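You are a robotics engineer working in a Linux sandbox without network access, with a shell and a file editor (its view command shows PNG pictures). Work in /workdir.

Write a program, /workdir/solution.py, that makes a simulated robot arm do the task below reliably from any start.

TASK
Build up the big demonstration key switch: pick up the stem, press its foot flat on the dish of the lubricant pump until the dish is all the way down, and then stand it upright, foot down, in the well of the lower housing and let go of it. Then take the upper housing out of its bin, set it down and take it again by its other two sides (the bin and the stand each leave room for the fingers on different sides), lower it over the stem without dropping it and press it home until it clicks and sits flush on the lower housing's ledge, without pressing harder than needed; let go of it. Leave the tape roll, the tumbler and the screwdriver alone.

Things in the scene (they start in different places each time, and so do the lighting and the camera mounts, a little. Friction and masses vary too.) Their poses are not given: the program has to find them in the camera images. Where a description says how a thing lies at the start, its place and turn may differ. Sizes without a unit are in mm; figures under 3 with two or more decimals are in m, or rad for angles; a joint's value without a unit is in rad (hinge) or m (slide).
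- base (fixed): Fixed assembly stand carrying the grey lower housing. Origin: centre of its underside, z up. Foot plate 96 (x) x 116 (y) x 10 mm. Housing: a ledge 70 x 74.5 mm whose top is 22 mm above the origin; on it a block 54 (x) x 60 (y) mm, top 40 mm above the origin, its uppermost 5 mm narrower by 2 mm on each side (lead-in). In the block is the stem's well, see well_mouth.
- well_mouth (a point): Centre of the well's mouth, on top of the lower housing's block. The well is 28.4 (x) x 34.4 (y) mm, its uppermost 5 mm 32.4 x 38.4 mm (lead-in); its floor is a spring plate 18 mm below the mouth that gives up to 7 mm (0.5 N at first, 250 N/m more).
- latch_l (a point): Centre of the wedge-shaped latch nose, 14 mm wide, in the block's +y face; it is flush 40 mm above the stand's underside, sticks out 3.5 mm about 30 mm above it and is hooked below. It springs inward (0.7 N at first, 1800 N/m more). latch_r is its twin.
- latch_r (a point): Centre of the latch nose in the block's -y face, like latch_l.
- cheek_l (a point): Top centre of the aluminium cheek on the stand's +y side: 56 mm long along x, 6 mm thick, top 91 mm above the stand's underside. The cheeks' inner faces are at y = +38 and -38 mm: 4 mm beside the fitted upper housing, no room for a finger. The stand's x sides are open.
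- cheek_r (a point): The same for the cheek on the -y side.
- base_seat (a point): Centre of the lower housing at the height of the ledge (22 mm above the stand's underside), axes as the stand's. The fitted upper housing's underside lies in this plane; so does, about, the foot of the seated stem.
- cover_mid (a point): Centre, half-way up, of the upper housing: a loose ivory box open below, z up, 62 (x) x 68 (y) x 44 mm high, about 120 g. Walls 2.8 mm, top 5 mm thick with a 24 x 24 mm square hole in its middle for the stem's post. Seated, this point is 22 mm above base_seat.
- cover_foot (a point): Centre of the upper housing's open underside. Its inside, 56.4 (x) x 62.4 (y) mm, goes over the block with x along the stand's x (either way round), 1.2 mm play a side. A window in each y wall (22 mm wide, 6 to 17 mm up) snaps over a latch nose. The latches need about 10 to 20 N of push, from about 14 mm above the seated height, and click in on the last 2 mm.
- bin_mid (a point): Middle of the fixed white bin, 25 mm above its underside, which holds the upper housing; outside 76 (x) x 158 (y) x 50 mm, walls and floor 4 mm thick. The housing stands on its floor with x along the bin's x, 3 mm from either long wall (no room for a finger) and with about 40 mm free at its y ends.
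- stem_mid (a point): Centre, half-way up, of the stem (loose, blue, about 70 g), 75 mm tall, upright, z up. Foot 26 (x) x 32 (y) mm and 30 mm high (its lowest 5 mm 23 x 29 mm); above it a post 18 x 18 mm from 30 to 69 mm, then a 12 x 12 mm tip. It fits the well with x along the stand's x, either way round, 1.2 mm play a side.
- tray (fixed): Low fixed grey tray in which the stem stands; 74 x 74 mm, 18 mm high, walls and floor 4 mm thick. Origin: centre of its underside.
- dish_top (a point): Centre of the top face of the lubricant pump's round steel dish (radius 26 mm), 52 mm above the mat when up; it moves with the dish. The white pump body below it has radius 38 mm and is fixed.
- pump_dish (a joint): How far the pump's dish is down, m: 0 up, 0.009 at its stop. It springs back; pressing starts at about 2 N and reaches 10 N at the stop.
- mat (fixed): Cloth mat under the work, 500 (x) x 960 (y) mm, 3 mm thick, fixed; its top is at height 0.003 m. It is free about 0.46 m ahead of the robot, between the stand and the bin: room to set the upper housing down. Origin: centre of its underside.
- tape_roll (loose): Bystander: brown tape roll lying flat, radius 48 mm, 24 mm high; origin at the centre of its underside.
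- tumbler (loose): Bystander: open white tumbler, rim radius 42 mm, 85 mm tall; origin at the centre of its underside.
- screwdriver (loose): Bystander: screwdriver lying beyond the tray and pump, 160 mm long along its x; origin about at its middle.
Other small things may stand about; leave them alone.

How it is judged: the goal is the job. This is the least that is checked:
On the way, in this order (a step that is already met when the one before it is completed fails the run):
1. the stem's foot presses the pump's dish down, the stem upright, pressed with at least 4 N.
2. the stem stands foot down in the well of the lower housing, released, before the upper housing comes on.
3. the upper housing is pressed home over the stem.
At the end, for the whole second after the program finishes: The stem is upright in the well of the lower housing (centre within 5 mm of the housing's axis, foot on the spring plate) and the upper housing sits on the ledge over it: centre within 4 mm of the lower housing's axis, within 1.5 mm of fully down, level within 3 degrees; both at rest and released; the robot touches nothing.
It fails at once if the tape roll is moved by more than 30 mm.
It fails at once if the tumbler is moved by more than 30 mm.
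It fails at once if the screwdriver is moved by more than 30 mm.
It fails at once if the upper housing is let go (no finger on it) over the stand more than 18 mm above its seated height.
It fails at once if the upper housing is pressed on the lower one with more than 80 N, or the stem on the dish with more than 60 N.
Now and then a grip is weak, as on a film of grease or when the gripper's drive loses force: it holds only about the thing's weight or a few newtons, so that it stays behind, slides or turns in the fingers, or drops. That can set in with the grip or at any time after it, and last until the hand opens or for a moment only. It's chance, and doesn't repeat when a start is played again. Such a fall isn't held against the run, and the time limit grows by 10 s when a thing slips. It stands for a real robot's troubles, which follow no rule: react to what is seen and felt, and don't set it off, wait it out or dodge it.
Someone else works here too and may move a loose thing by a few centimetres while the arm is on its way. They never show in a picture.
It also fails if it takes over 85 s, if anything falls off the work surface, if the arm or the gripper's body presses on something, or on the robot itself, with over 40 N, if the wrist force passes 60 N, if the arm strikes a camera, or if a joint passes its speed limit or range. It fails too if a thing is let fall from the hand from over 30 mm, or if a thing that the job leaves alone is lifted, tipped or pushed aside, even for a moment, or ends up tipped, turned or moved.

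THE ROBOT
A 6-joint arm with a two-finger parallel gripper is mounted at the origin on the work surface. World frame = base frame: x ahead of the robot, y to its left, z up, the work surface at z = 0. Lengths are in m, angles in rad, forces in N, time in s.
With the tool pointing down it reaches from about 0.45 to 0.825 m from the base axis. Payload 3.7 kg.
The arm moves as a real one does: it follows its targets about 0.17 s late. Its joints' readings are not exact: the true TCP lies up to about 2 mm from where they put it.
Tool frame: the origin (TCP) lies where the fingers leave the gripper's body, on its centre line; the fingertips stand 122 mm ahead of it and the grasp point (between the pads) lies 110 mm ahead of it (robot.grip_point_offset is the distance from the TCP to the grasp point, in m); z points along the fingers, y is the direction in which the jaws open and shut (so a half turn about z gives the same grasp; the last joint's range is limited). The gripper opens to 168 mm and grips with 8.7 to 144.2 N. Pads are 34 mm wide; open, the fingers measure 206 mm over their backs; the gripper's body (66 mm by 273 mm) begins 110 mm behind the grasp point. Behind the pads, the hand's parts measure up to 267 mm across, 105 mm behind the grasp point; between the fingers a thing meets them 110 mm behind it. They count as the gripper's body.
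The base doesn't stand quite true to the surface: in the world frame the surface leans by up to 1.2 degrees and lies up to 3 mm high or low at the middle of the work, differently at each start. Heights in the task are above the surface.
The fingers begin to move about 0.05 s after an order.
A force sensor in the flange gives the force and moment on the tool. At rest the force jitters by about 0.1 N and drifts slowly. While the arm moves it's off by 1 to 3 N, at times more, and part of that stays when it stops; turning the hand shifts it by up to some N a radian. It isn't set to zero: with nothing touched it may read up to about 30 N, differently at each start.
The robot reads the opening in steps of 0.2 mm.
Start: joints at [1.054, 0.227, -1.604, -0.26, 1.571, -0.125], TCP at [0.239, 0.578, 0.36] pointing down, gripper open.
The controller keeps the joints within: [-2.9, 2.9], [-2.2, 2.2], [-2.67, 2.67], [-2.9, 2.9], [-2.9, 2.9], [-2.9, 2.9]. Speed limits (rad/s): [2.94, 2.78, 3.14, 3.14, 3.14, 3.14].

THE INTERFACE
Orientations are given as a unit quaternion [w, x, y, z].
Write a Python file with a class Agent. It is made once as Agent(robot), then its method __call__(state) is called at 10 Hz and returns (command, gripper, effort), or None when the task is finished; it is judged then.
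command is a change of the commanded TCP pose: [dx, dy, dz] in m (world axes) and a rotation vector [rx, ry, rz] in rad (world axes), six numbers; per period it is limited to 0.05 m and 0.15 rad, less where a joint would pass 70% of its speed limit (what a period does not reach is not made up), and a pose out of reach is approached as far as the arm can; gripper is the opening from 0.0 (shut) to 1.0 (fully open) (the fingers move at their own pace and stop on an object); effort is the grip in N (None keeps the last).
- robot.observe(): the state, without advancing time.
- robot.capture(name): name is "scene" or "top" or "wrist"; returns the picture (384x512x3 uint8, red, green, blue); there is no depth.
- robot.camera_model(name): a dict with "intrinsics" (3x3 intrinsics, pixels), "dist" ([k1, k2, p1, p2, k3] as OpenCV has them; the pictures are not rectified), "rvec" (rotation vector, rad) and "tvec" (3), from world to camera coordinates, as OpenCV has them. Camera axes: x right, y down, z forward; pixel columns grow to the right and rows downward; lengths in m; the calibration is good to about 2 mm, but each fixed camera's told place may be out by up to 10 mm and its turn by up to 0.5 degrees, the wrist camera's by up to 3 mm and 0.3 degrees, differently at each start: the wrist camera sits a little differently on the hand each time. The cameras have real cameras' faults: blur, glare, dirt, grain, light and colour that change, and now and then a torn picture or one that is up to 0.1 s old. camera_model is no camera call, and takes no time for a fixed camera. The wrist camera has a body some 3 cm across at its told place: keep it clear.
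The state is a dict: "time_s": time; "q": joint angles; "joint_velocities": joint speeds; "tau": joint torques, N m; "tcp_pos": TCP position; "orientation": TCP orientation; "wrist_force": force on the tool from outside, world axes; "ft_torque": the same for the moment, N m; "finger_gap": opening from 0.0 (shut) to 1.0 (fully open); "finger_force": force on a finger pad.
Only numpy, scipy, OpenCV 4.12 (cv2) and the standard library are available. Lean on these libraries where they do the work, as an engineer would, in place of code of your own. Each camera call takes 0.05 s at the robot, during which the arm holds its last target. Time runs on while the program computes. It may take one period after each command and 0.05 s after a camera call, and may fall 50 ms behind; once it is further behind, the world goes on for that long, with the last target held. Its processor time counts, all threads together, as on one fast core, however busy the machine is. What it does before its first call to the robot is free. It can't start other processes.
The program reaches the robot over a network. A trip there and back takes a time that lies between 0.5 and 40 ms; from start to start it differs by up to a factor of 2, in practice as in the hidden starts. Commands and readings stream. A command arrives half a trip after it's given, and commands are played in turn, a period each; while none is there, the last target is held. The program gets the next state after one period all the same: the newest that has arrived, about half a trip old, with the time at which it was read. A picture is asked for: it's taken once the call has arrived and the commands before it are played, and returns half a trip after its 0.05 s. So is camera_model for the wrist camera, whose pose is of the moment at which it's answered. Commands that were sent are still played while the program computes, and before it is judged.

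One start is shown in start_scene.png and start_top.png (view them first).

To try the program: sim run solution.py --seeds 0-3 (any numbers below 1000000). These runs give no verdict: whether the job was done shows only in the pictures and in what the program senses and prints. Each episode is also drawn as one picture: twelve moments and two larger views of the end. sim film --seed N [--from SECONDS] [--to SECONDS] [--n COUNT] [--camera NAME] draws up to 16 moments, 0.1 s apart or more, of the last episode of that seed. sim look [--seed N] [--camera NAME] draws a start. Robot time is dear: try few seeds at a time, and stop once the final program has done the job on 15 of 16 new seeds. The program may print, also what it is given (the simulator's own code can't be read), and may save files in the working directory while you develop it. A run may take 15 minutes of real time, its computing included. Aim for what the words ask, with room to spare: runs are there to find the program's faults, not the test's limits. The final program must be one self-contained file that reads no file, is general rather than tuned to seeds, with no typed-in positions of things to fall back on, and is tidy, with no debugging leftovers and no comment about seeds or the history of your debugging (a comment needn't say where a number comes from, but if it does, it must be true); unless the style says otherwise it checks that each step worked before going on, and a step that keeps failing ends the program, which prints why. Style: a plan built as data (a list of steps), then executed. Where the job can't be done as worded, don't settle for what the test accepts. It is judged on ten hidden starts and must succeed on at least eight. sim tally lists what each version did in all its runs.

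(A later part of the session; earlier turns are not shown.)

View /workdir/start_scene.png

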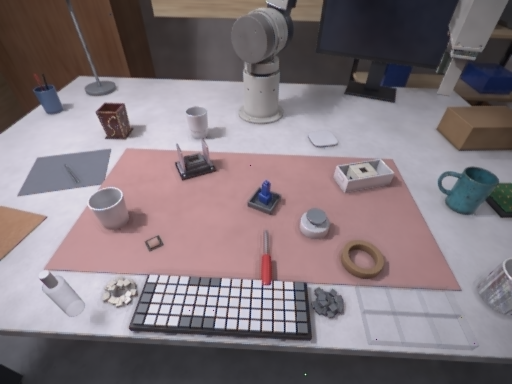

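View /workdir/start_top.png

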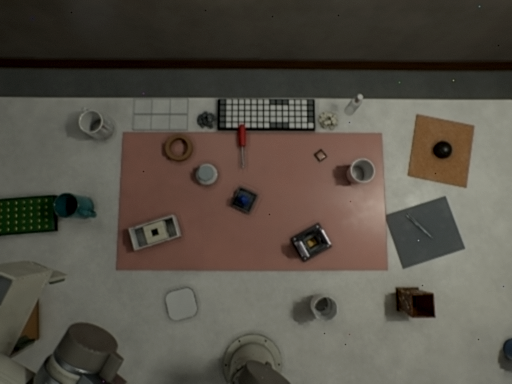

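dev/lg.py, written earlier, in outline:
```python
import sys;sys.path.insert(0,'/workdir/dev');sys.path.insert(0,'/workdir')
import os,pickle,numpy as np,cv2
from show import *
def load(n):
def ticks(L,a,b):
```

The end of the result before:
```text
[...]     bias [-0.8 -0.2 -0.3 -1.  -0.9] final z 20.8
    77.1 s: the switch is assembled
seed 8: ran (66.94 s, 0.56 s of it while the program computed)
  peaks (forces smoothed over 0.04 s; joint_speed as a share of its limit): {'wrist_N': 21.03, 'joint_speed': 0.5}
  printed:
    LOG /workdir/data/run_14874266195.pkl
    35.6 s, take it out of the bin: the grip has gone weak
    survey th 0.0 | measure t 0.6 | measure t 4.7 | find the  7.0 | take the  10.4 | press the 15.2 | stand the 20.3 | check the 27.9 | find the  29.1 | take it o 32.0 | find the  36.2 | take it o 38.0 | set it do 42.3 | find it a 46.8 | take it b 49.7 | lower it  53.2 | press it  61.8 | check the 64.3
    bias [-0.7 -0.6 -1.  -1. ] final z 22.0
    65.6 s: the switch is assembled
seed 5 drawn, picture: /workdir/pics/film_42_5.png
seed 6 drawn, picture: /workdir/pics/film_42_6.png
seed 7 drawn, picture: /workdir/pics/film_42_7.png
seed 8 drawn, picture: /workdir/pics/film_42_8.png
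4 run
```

```bash
cd /workdir; cat >> dev/lg.py <<'E'
def peaks(L,th=14):
    S=L['steps'];out={}
    for st,g,z,o in L['ticks']:
        n=[s for s in S if s[0]<=st['time_s']+1e-6][-1];f=np.linalg.norm(st['wrist_force']-z)
        if f>max(th,out.get(n,(0,))[0]): out[n]=(round(f),round(st['time_s'],1))
    print({k[1]:v for k,v in out.items()})
def fl(L,a=0,b=999):
    for m,pr,ns,sig,p,q in L['fits']:
        d=V.Pose(*pr).inv()@V.Pose(*p);t=L['views'][ns[-1]].t
        if a<=t<=b: print(m[:5],ns,'%.1f'%t,sig,d.pos*1e3,p[1]*1e3,'yaw %.1f q %.2f'%(np.degrees(V.Pose(*p).yaw),q))
E
python3 -c "
import sys;sys.path.insert(0,'dev')
from lg import *
for n in ('093047','214104','205745','266195'): peaks(load(n))
L=load('093047');ticks(L,39,40);ticks(L,55.8,57)
L=load('214104');print();ticks(L,36.5,38.7);fl(L,28,43)
L=load('205745');print();ticks(L,24.5,27.5);fl(L,0,46);fits(L,0,46)
"
```

View /workdir/m.png

```text
{'press the dish': (18, 19.4), 'set it down': (16, 39.6), 'press it home': (38, 56.6)}
{'press the dish': (22, 17.9), 'press it home': (17, 55.3)}
{'press the dish': (19, 19.9), 'set it down': (22, 57.2), 'press it home': (21, 75.5)}
{'press the dish': (22, 19.8), 'set it down': (21, 46.4), 'press it home': (20, 64.0)}
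39.02 [472.98  -1.42 140.53] [-0.26  0.09  1.91] [-0.07  0.09  0.25] [-123.86  -59.75   15.13] gap 67.9 ff 14.0
39.12 [472.97  -1.41 139.93] [-0.24  0.08  1.92] [ 0.2  -0.17  0.88] [-123.02  -59.41   14.09] gap 67.9 ff 14.0
39.23 [472.96  -1.4  139.33] [-0.2   0.06  1.92] [-0.03  0.41  0.93] [-122.92  -59.7    14.35] gap 67.9 ff 14.0
39.33 [472.96  -1.39 138.73] [-0.16  0.05  1.9 ] [-0.03  0.06  0.36] [-124.    -59.32   15.55] gap 67.9 ff 14.0
39.42 [472.95  -1.38 138.13] [-0.12  0.04  1.89] [-0.07  0.08  0.77] [-123.57  -59.08   14.35] gap 67.9 ff 14.0
39.52 [472.95  -1.38 140.03] [-0.07  0.02 -0.6 ] [-2.62  0.23  5.31] [-111.09   13.15   22.63] gap 67.9 ff 14.0
39.62 [472.95  -1.38 140.03] [ 0.22 -0.03 -0.77] [-6.96  0.46 14.48] [-92.63 120.95  21.23] gap 67.9 ff 14.0
39.73 [472.95  -1.38 140.03] [ 0.2  -0.04 -0.8 ] [ 0.95 -0.23  3.91] [-127.88  -95.15   12.27] gap 67.9 ff 14.0
39.83 [472.95  -1.38 140.03] [-0.15  0.02 -0.69] [-0.38  0.61  0.94] [-121.55  -56.46   13.74] gap 68.5 ff 0.0
39.92 [472.95  -1.38 140.03] [-0.18  0.03 -0.3 ] [0.08 0.2  1.78] [-122.77  -59.48   14.29] gap 79.5 ff 0.0
55.83 [ 418.98 -309.79  157.69] [-0.03  0.13  1.19] [ 2.52 -0.51  6.44] [-166.18  -95.02 -100.85] gap 61.8 ff 50.0
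55.92 [ 419.   -309.79  157.39] [-0.06  0.08  1.18] [3.05 0.1  6.36] [-155.6  -112.99  -98.06] gap 61.8 ff 50.0
56.02 [ 419.02 -309.78  157.09] [-0.09  0.02  1.18] [2.98 0.03 6.36] [-155.45 -111.34  -98.69] gap 61.8 ff 50.0
56.12 [ 419.24 -309.91  156.79] [-0.32  0.31  0.83] [ 13.22  -8.4  -16.08] [-300.21 -425.65 -123.94] gap 61.8 ff 50.0
56.23 [ 419.3  -309.9   156.49] [-0.33  0.49  0.64] [ 5.22 -0.88  1.37] [-170.93 -189.02 -102.92] gap 61.8 ff 50.0
56.33 [ 419.35 -309.9   156.19] [-0.37  0.45  0.69] [ 4.31 -0.92  2.19] [-174.51 -151.49 -102.45] gap 61.8 ff 50.0
56.42 [ 419.38 -309.9   155.89] [-0.39  0.38  0.67] [3.41 0.35 6.71] [-121.64 -121.6  -103.9 ] gap 61.8 ff 50.0
56.52 [ 419.38 -309.9   156.38] [-0.38  0.31  0.  ] [-2.88  5.26 20.24] [ 81.92  82.58 -96.94] gap 61.8 ff 50.0
56.62 [ 419.38 -309.9   156.38] [-0.35  0.25 -0.08] [-9.64 12.67 34.18] [297.6  288.19 -89.99] gap 61.8 ff 50.0
56.73 [ 419.38 -309.9   156.38] [-0.44  0.2  -0.21] [ 2.44 -1.54  1.73] [-179.39  -50.6  -105.66] gap 62.5 ff 0.0
56.83 [ 419.38 -309.9   156.38] [-0.93 -0.04 -0.71] [ 0.45 -0.27  0.98] [-157.94  -28.34 -104.41] gap 73.3 ff 0.0
56.92 [ 419.32 -309.96  160.39] [-0.9  -0.02 -4.83] [ 0.4  -0.21  1.3 ] [-159.99  -31.31 -104.51] gap 77.2 ff 0.0

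36.53 [473.7    1.   145.99] [-0.01 -0.06  2.47] [-0.19 -0.01  2.  ] [ 40.93  10.04 -36.43] gap 67.9 ff 14.0
36.63 [473.69   0.99 145.39] [-0.05 -0.06  2.37] [-0.03 -0.05  1.71] [ 32.     8.27 -35.79] gap 67.9 ff 14.0
36.73 [473.68   0.99 144.79] [-0.09 -0.06  2.3 ] [ 0.07 -0.21  1.84] [ 25.29   7.86 -33.82] gap 67.9 ff 14.0
36.83 [473.67   0.99 144.19] [-0.1  -0.05  2.26] [-0.04 -0.59  1.89] [ 19.98   9.81 -34.96] gap 67.9 ff 14.0
36.93 [473.66   0.98 143.59] [-0.1  -0.05  2.24] [-0.51 -0.29  1.92] [ 16.32  10.09 -35.75] gap 67.9 ff 14.0
37.03 [473.65   0.98 142.99] [-0.09 -0.05  2.23] [-0.17 -0.76  2.3 ] [ 14.49  10.06 -35.12] gap 67.9 ff 14.0
37.13 [473.64   0.98 142.39] [-0.07 -0.05  2.23] [-0.31 -0.9   2.06] [ 13.64  10.41 -35.63] gap 67.9 ff 14.0
37.23 [473.63   0.97 141.79] [-0.04 -0.04  2.22] [-0.32 -1.    1.76] [ 11.44  10.54 -35.82] gap 67.9 ff 14.0
37.33 [473.62   0.97 141.19] [-0.03 -0.05  2.22] [-0.3  -1.15  1.7 ] [  9.58   9.98 -34.06] gap 67.9 ff 14.0
37.43 [473.62   0.97 140.59] [-0.   -0.04  2.22] [ 0.04 -1.67  1.77] [  6.56  10.49 -33.66] gap 67.9 ff 14.0
37.53 [473.61   0.97 139.99] [ 0.01 -0.04  2.22] [-0.45 -1.29  1.78] [  4.27  11.34 -35.32] gap 67.9 ff 14.0
37.63 [473.6    0.96 139.39] [ 0.02 -0.04  2.22] [-0.58 -1.27  2.2 ] [  1.44  11.87 -35.56] gap 67.9 ff 14.0
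37.73 [473.59   0.96 138.79] [ 0.03 -0.04  2.22] [-0.16 -1.4   2.09] [ -2.5   11.62 -35.26] gap 67.9 ff 14.0
37.83 [473.58   0.96 138.19] [ 0.03 -0.04  2.22] [-0.09 -1.55  1.64] [ -0.37  10.7  -34.94] gap 67.9 ff 14.0
37.93 [473.57   0.95 137.59] [ 0.03 -0.04  2.22] [-0.44 -1.16  1.99] [ -2.9   10.32 -34.37] gap 67.9 ff 14.0
38.03 [473.57   0.95 137.39] [ 0.02 -0.04  1.82] [-0.19 -1.23  2.25] [ -1.48   9.59 -34.08] gap 67.9 ff 14.0
38.13 [473.57   0.95 139.2 ] [ 0.01 -0.04 -0.6 ] [-0.19 -1.02  2.09] [ -2.23   8.08 -34.58] gap 67.9 ff 14.0
38.23 [473.57   0.95 139.2 ] [-0.05 -0.04 -1.12] [ 0.13 -1.44  1.6 ] [ -3.37   1.52 -35.44] gap 67.9 ff 14.0
38.33 [473.57   0.95 139.2 ] [-0.19 -0.   -1.11] [ 0.07 -0.13 -0.39] [ 31.69   2.53 -36.9 ] gap 67.9 ff 14.0
38.43 [473.57   0.95 139.2 ] [-0.27  0.06 -0.41] [-0.44 -0.4   1.59] [ 29.88  11.36 -37.11] gap 69.1 ff 0.0
38.53 [473.57   0.95 139.2 ] [-0.11  0.1   0.32] [-0.55  0.61  1.13] [ 32.49  11.9  -38.87] gap 80.1 ff 0.0
38.63 [473.57   0.95 139.2 ] [-0.16  0.14  0.38] [-0.56  0.33  1.24] [ 32.71  12.07 -38.34] gap 83.6 ff 0.0
upper [12] 29.3 (8, 8, 2, 0.4, 0.4, 10) [-0.38  1.16  0.44] [ 498.09 -166.8     8.29] yaw -22.9 q 0.74
upper [12] 29.3 (8, 8, 2, 0.4, 0.4, 10) [1.12 0.93 0.7 ] [ 497.57 -166.63    8.56] yaw 73.0 q 0.44
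upper [12, 13] 30.6 (5, 5, 3, 0.4, 0.4, 10) [-0.17  0.43  4.02] [ 498.42 -166.77   11.88] yaw -22.7 q 0.83
upper [13] 30.6 (5, 5, 0.1, 0.1, 0.1, 5) [-0.49  0.28  0.  ] [ 498.08 -166.32   11.88] yaw -22.4 q 0.81
upper [14] 35.0 (3, 3, 0.3, 0.3, 0.3, 1) [ 0.    0.25 -0.01] [472.38  -0.17  43.12] yaw -0.3 q 0.69
upper [15] 41.7 (8, 8, 2, 0.4, 0.4, 10) [-1.2   0.09  0.1 ] [470.43   1.96   7.31] yaw 0.2 q 1.00
upper [15] 41.7 (8, 8, 2, 0.4, 0.4, 10) [-0.12  1.19 -2.63] [470.41   1.76   4.59] yaw 90.2 q 0.61
upper [15, 16] 42.9 (5, 5, 3, 0.4, 0.4, 10) [-0.45  0.03  1.59] [470.43   1.86   8.81] yaw 0.1 q 0.84
upper [16] 42.9 (5, 5, 0.1, 0.1, 0.1, 5) [ 0.05 -0.12 -0.  ] [470.48   1.75   8.81] yaw -0.2 q 0.68

24.52 [ 560.55 -333.86  194.72] [-0.18 -0.32  2.86] [ 0.24 -0.63 -0.42] [-48.38   8.62 -13.37] gap 17.8 ff 45.0
24.62 [ 560.55 -333.84  193.93] [-0.19 -0.34  2.85] [-0.1  -0.11 -0.39] [-47.09   8.03 -13.65] gap 17.8 ff 45.0
24.72 [ 560.55 -333.83  193.43] [-0.19 -0.35  2.55] [-0.08 -0.55  0.05] [-48.57   8.12 -13.79] gap 17.8 ff 45.0
24.82 [ 560.55 -333.82  192.93] [-0.13 -0.25  2.25] [ 0.17 -0.13  0.34] [-49.27   8.5  -13.84] gap 17.8 ff 45.0
24.92 [ 560.56 -333.82  192.43] [-0.03 -0.04  2.01] [ 0.72 -0.22  0.13] [-48.26   7.15 -13.25] gap 17.8 ff 45.0
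25.02 [ 560.56 -333.81  191.93] [0.08 0.12 1.97] [ 0.58 -0.54  0.36] [-48.24   6.83 -13.1 ] gap 17.8 ff 45.0
25.12 [ 560.56 -333.8   191.43] [0.15 0.2  2.01] [ 0.29 -0.37  0.4 ] [-48.1    7.88 -13.46] gap 17.8 ff 45.0
25.22 [ 560.56 -333.79  190.93] [0.17 0.22 2.03] [ 0.43 -0.55  0.22] [-47.79   7.22 -13.67] gap 17.8 ff 45.0
25.32 [ 560.56 -333.78  190.43] [0.16 0.21 2.01] [ 0.45 -0.11  0.32] [-48.31   7.45 -13.23] gap 17.8 ff 45.0
25.42 [ 560.56 -333.77  189.93] [0.15 0.21 1.99] [ 0.58 -0.32  0.56] [-48.47   6.88 -13.22] gap 17.8 ff 45.0
25.52 [ 560.57 -333.76  189.43] [0.14 0.21 1.98] [0.43 0.14 0.97] [-48.39   7.42 -13.14] gap 17.8 ff 45.0
25.62 [ 560.57 -333.75  188.93] [0.13 0.2  1.98] [ 0.08 -0.6   1.  ] [-48.31   7.8  -13.53] gap 17.8 ff 45.0
25.72 [ 560.57 -333.74  188.43] [0.13 0.19 1.98] [ 0.31 -0.2   0.54] [-48.64   8.51 -13.78] gap 17.8 ff 45.0
25.82 [ 560.57 -333.73  187.93] [0.12 0.18 1.98] [ 0.27 -0.08  0.31] [-48.03   8.14 -13.5 ] gap 17.8 ff 45.0
25.92 [ 560.57 -333.72  187.43] [0.12 0.18 1.98] [ 0.23 -0.01  0.07] [-47.31   7.91 -13.34] gap 17.8 ff 45.0
26.02 [ 560.58 -333.71  186.93] [0.11 0.17 1.98] [ 0.29 -0.1  -0.25] [-47.55   8.47 -13.67] gap 17.8 ff 45.0
26.12 [ 560.58 -333.7   186.43] [0.11 0.16 1.98] [ 0.21 -0.28 -0.13] [-47.87   8.41 -14.2 ] gap 17.8 ff 45.0
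26.22 [ 560.58 -333.69  185.93] [0.06 0.07 1.98] [-0.07 -0.08 -0.25] [-46.35   8.66 -13.53] gap 17.8 ff 45.0
26.32 [ 560.58 -333.67  185.13] [-0.04 -0.1   2.28] [ 0.01  0.06 -0.05] [-46.94   8.83 -13.76] gap 17.8 ff 45.0
26.42 [ 560.58 -333.66  184.33] [-0.12 -0.23  2.58] [-0.05  0.06  0.01] [-47.25   9.03 -13.53] gap 17.8 ff 45.0
26.52 [ 560.59 -333.64  183.53] [-0.14 -0.31  2.82] [ 0.32  0.07 -0.23] [-47.27   8.45 -13.1 ] gap 17.8 ff 45.0
26.62 [ 560.59 -333.63  182.73] [-0.15 -0.32  2.87] [ 0.48 -0.14  0.41] [-47.64   7.85 -12.87] gap 17.8 ff 45.0
26.72 [ 560.59 -333.61  181.93] [-0.18 -0.31  2.82] [ 0.33 -0.34 -0.14] [-47.17   7.17 -12.85] gap 17.8 ff 45.0
26.82 [ 560.6  -333.6   181.13] [-0.19 -0.32  2.81] [ 0.3   0.31 -0.18] [-46.52   7.48 -13.18] gap 17.8 ff 45.0
26.92 [ 560.6  -333.59  180.93] [-0.19 -0.33  2.22] [ 0.67 -0.25 -0.41] [-47.79   7.65 -12.46] gap 17.8 ff 45.0
27.02 [ 560.6  -333.59  180.93] [-0.19 -0.32  1.44] [ 0.66 -0.1  -0.24] [-47.25   7.27 -12.51] gap 17.8 ff 45.0
27.12 [ 560.6  -333.59  180.93] [-0.22 -0.3   0.77] [ 0.47 -0.32  0.1 ] [-47.83   5.59 -13.64] gap 17.8 ff 45.0
27.22 [ 560.6  -333.59  180.93] [-0.2  -0.32  0.56] [ 0.47 -0.39  0.33] [-48.36   9.49 -13.48] gap 18.3 ff 0.0
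27.32 [ 560.6  -333.59  180.93] [-0.16 -0.35  0.62] [ 0.53 -0.21  0.51] [-48.48   7.59 -12.97] gap 29.3 ff 0.0
27.42 [ 560.59 -333.61  186.38] [-0.12 -0.3  -4.83] [ 0.56 -0.24  0.41] [-47.93   8.12 -13.65] gap 33.2 ff 0.0
stand [3] 4.7 (10, 10, 3, 0.5, 0.5, 10) [ 1.21  1.94 -2.81] [ 561.67 -330.44    0.19] yaw -15.6 q 0.94
stand [3, 4] 5.9 (10, 10, 4, 0.6, 0.6, 10) [ 0.18 -0.06 -2.65] [ 561.83 -330.55    0.35] yaw -15.6 q 0.88
stem [6] 9.2 (8, 8, 1, 0.3, 0.3, 10) [0.18 0.15 0.05] [636.96 147.76   8.46] yaw -29.0 q 0.98
stem [7] 10.7 (8, 8, 1, 0.3, 0.3, 10) [0.59 0.34 0.02] [636.35 147.23   8.43] yaw -29.0 q 1.00
stem [7, 8] 12.0 (5, 5, 3, 0.4, 0.4, 10) [-0.12  0.51  4.06] [636.35 147.46  12.47] yaw -29.7 q 0.82
stem [8] 12.0 (5, 5, 0.1, 0.1, 0.1, 5) [-0.28  0.3  -0.  ] [636.25 147.86  12.47] yaw -30.6 q 0.84
stem [9] 17.0 (3, 3, 0.3, 0.3, 0.3, 1) [ 0.45  0.35 -0.01] [ 661.58 -179.86   67.86] yaw 0.1 q 0.99
stem [10] 22.1 (3, 3, 0.3, 0.3, 0.3, 1) [-0.61 -0.16 -0.01] [ 560.81 -330.59  105.37] yaw -15.5 q 0.95
stem [11] 28.6 (0.7, 0.7, 4, 0.5, 0.5, 3) [-0.14 -0.01 -0.72] [ 561.52 -330.79   21.63] yaw -15.3 q 0.72
stem [11] 28.6 (0.7, 0.7, 4, 0.5, 0.5, 3) [-0.28 -0.5  -7.97] [ 561.23 -331.26   24.37] yaw -15.1 q 0.71
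stem [11] 28.6 (0.7, 0.7, 4, 0.5, 0.5, 3) [-0.8  -0.17 -3.92] [ 560.76 -330.97   36.43] yaw -14.0 q 0.72
stem [12] 30.4 (8, 8, 1, 0.3, 0.3, 10) [ 0.11  0.4  -0.06] [ 561.84 -330.25   40.67] yaw -14.9 q 1.00
stem [12] 30.4 (8, 8, 1, 0.3, 0.3, 10) [0.11 0.33 0.08] [ 561.91 -330.26   22.81] yaw -14.6 q 1.00
stem [12, 13] 31.9 (5, 5, 3, 0.4, 0.4, 10) [-0.61  0.26 -5.15] [ 561.19 -330.18   35.58] yaw -15.5 q 0.78
stem [12, 13] 31.9 (5, 5, 3, 0.4, 0.4, 10) [-0.18  0.2  -2.25] [ 561.66 -330.34   20.48] yaw -15.0 q 0.84
stem [13] 31.9 (5, 5, 0.1, 0.1, 0.1, 5) [0.01 3.6  0.  ] [ 562.59 -326.86   20.54] yaw -14.0 q 0.88
stem [14] 33.5 (8, 8, 1, 0.3, 0.3, 10) [-0.01  0.19 -0.01] [ 562.01 -330.06   40.72] yaw -15.9 q 0.95
stem [14] 33.5 (8, 8, 1, 0.3, 0.3, 10) [0.03 0.17 0.09] [ 562.07 -330.06   22.82] yaw -15.6 q 0.95
stem [14, 15] 34.9 (5, 5, 3, 0.4, 0.4, 10) [-0.47  0.35 -3.18] [ 561.51 -329.97   37.55] yaw -15.9 q 0.62
stem [14, 15] 34.9 (5, 5, 3, 0.4, 0.4, 10) [-0.08  0.17 -2.32] [ 561.85 -330.24   20.41] yaw -15.5 q 0.84
stem [15] 34.9 (5, 5, 0.1, 0.1, 0.1, 5) [-0.26  0.21 -0.  ] [ 561.65 -329.97   20.41] yaw -14.8 q 0.79
stem [16] 39.2 (3, 3, 0.3, 0.3, 0.3, 1) [-0.16 -0.65 -0.  ] [ 560.75 -332.49  105.57] yaw -15.5 q 0.97
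stem [17] 45.7 (0.7, 0.7, 4, 0.5, 0.5, 3) [ 0.14 -0.08 -1.34] [ 561.77 -330.92   21.01] yaw -13.9 q 0.76
stem [17] 45.7 (0.7, 0.7, 4, 0.5, 0.5, 3) [ 0.01 -0.52 -8.12] [ 561.51 -331.36   24.22] yaw -13.2 q 0.80
stem [17] 45.7 (0.7, 0.7, 4, 0.5, 0.5, 3) [-0.37 -0.43 -6.02] [ 561.11 -331.31   34.32] yaw -13.4 q 0.63
```

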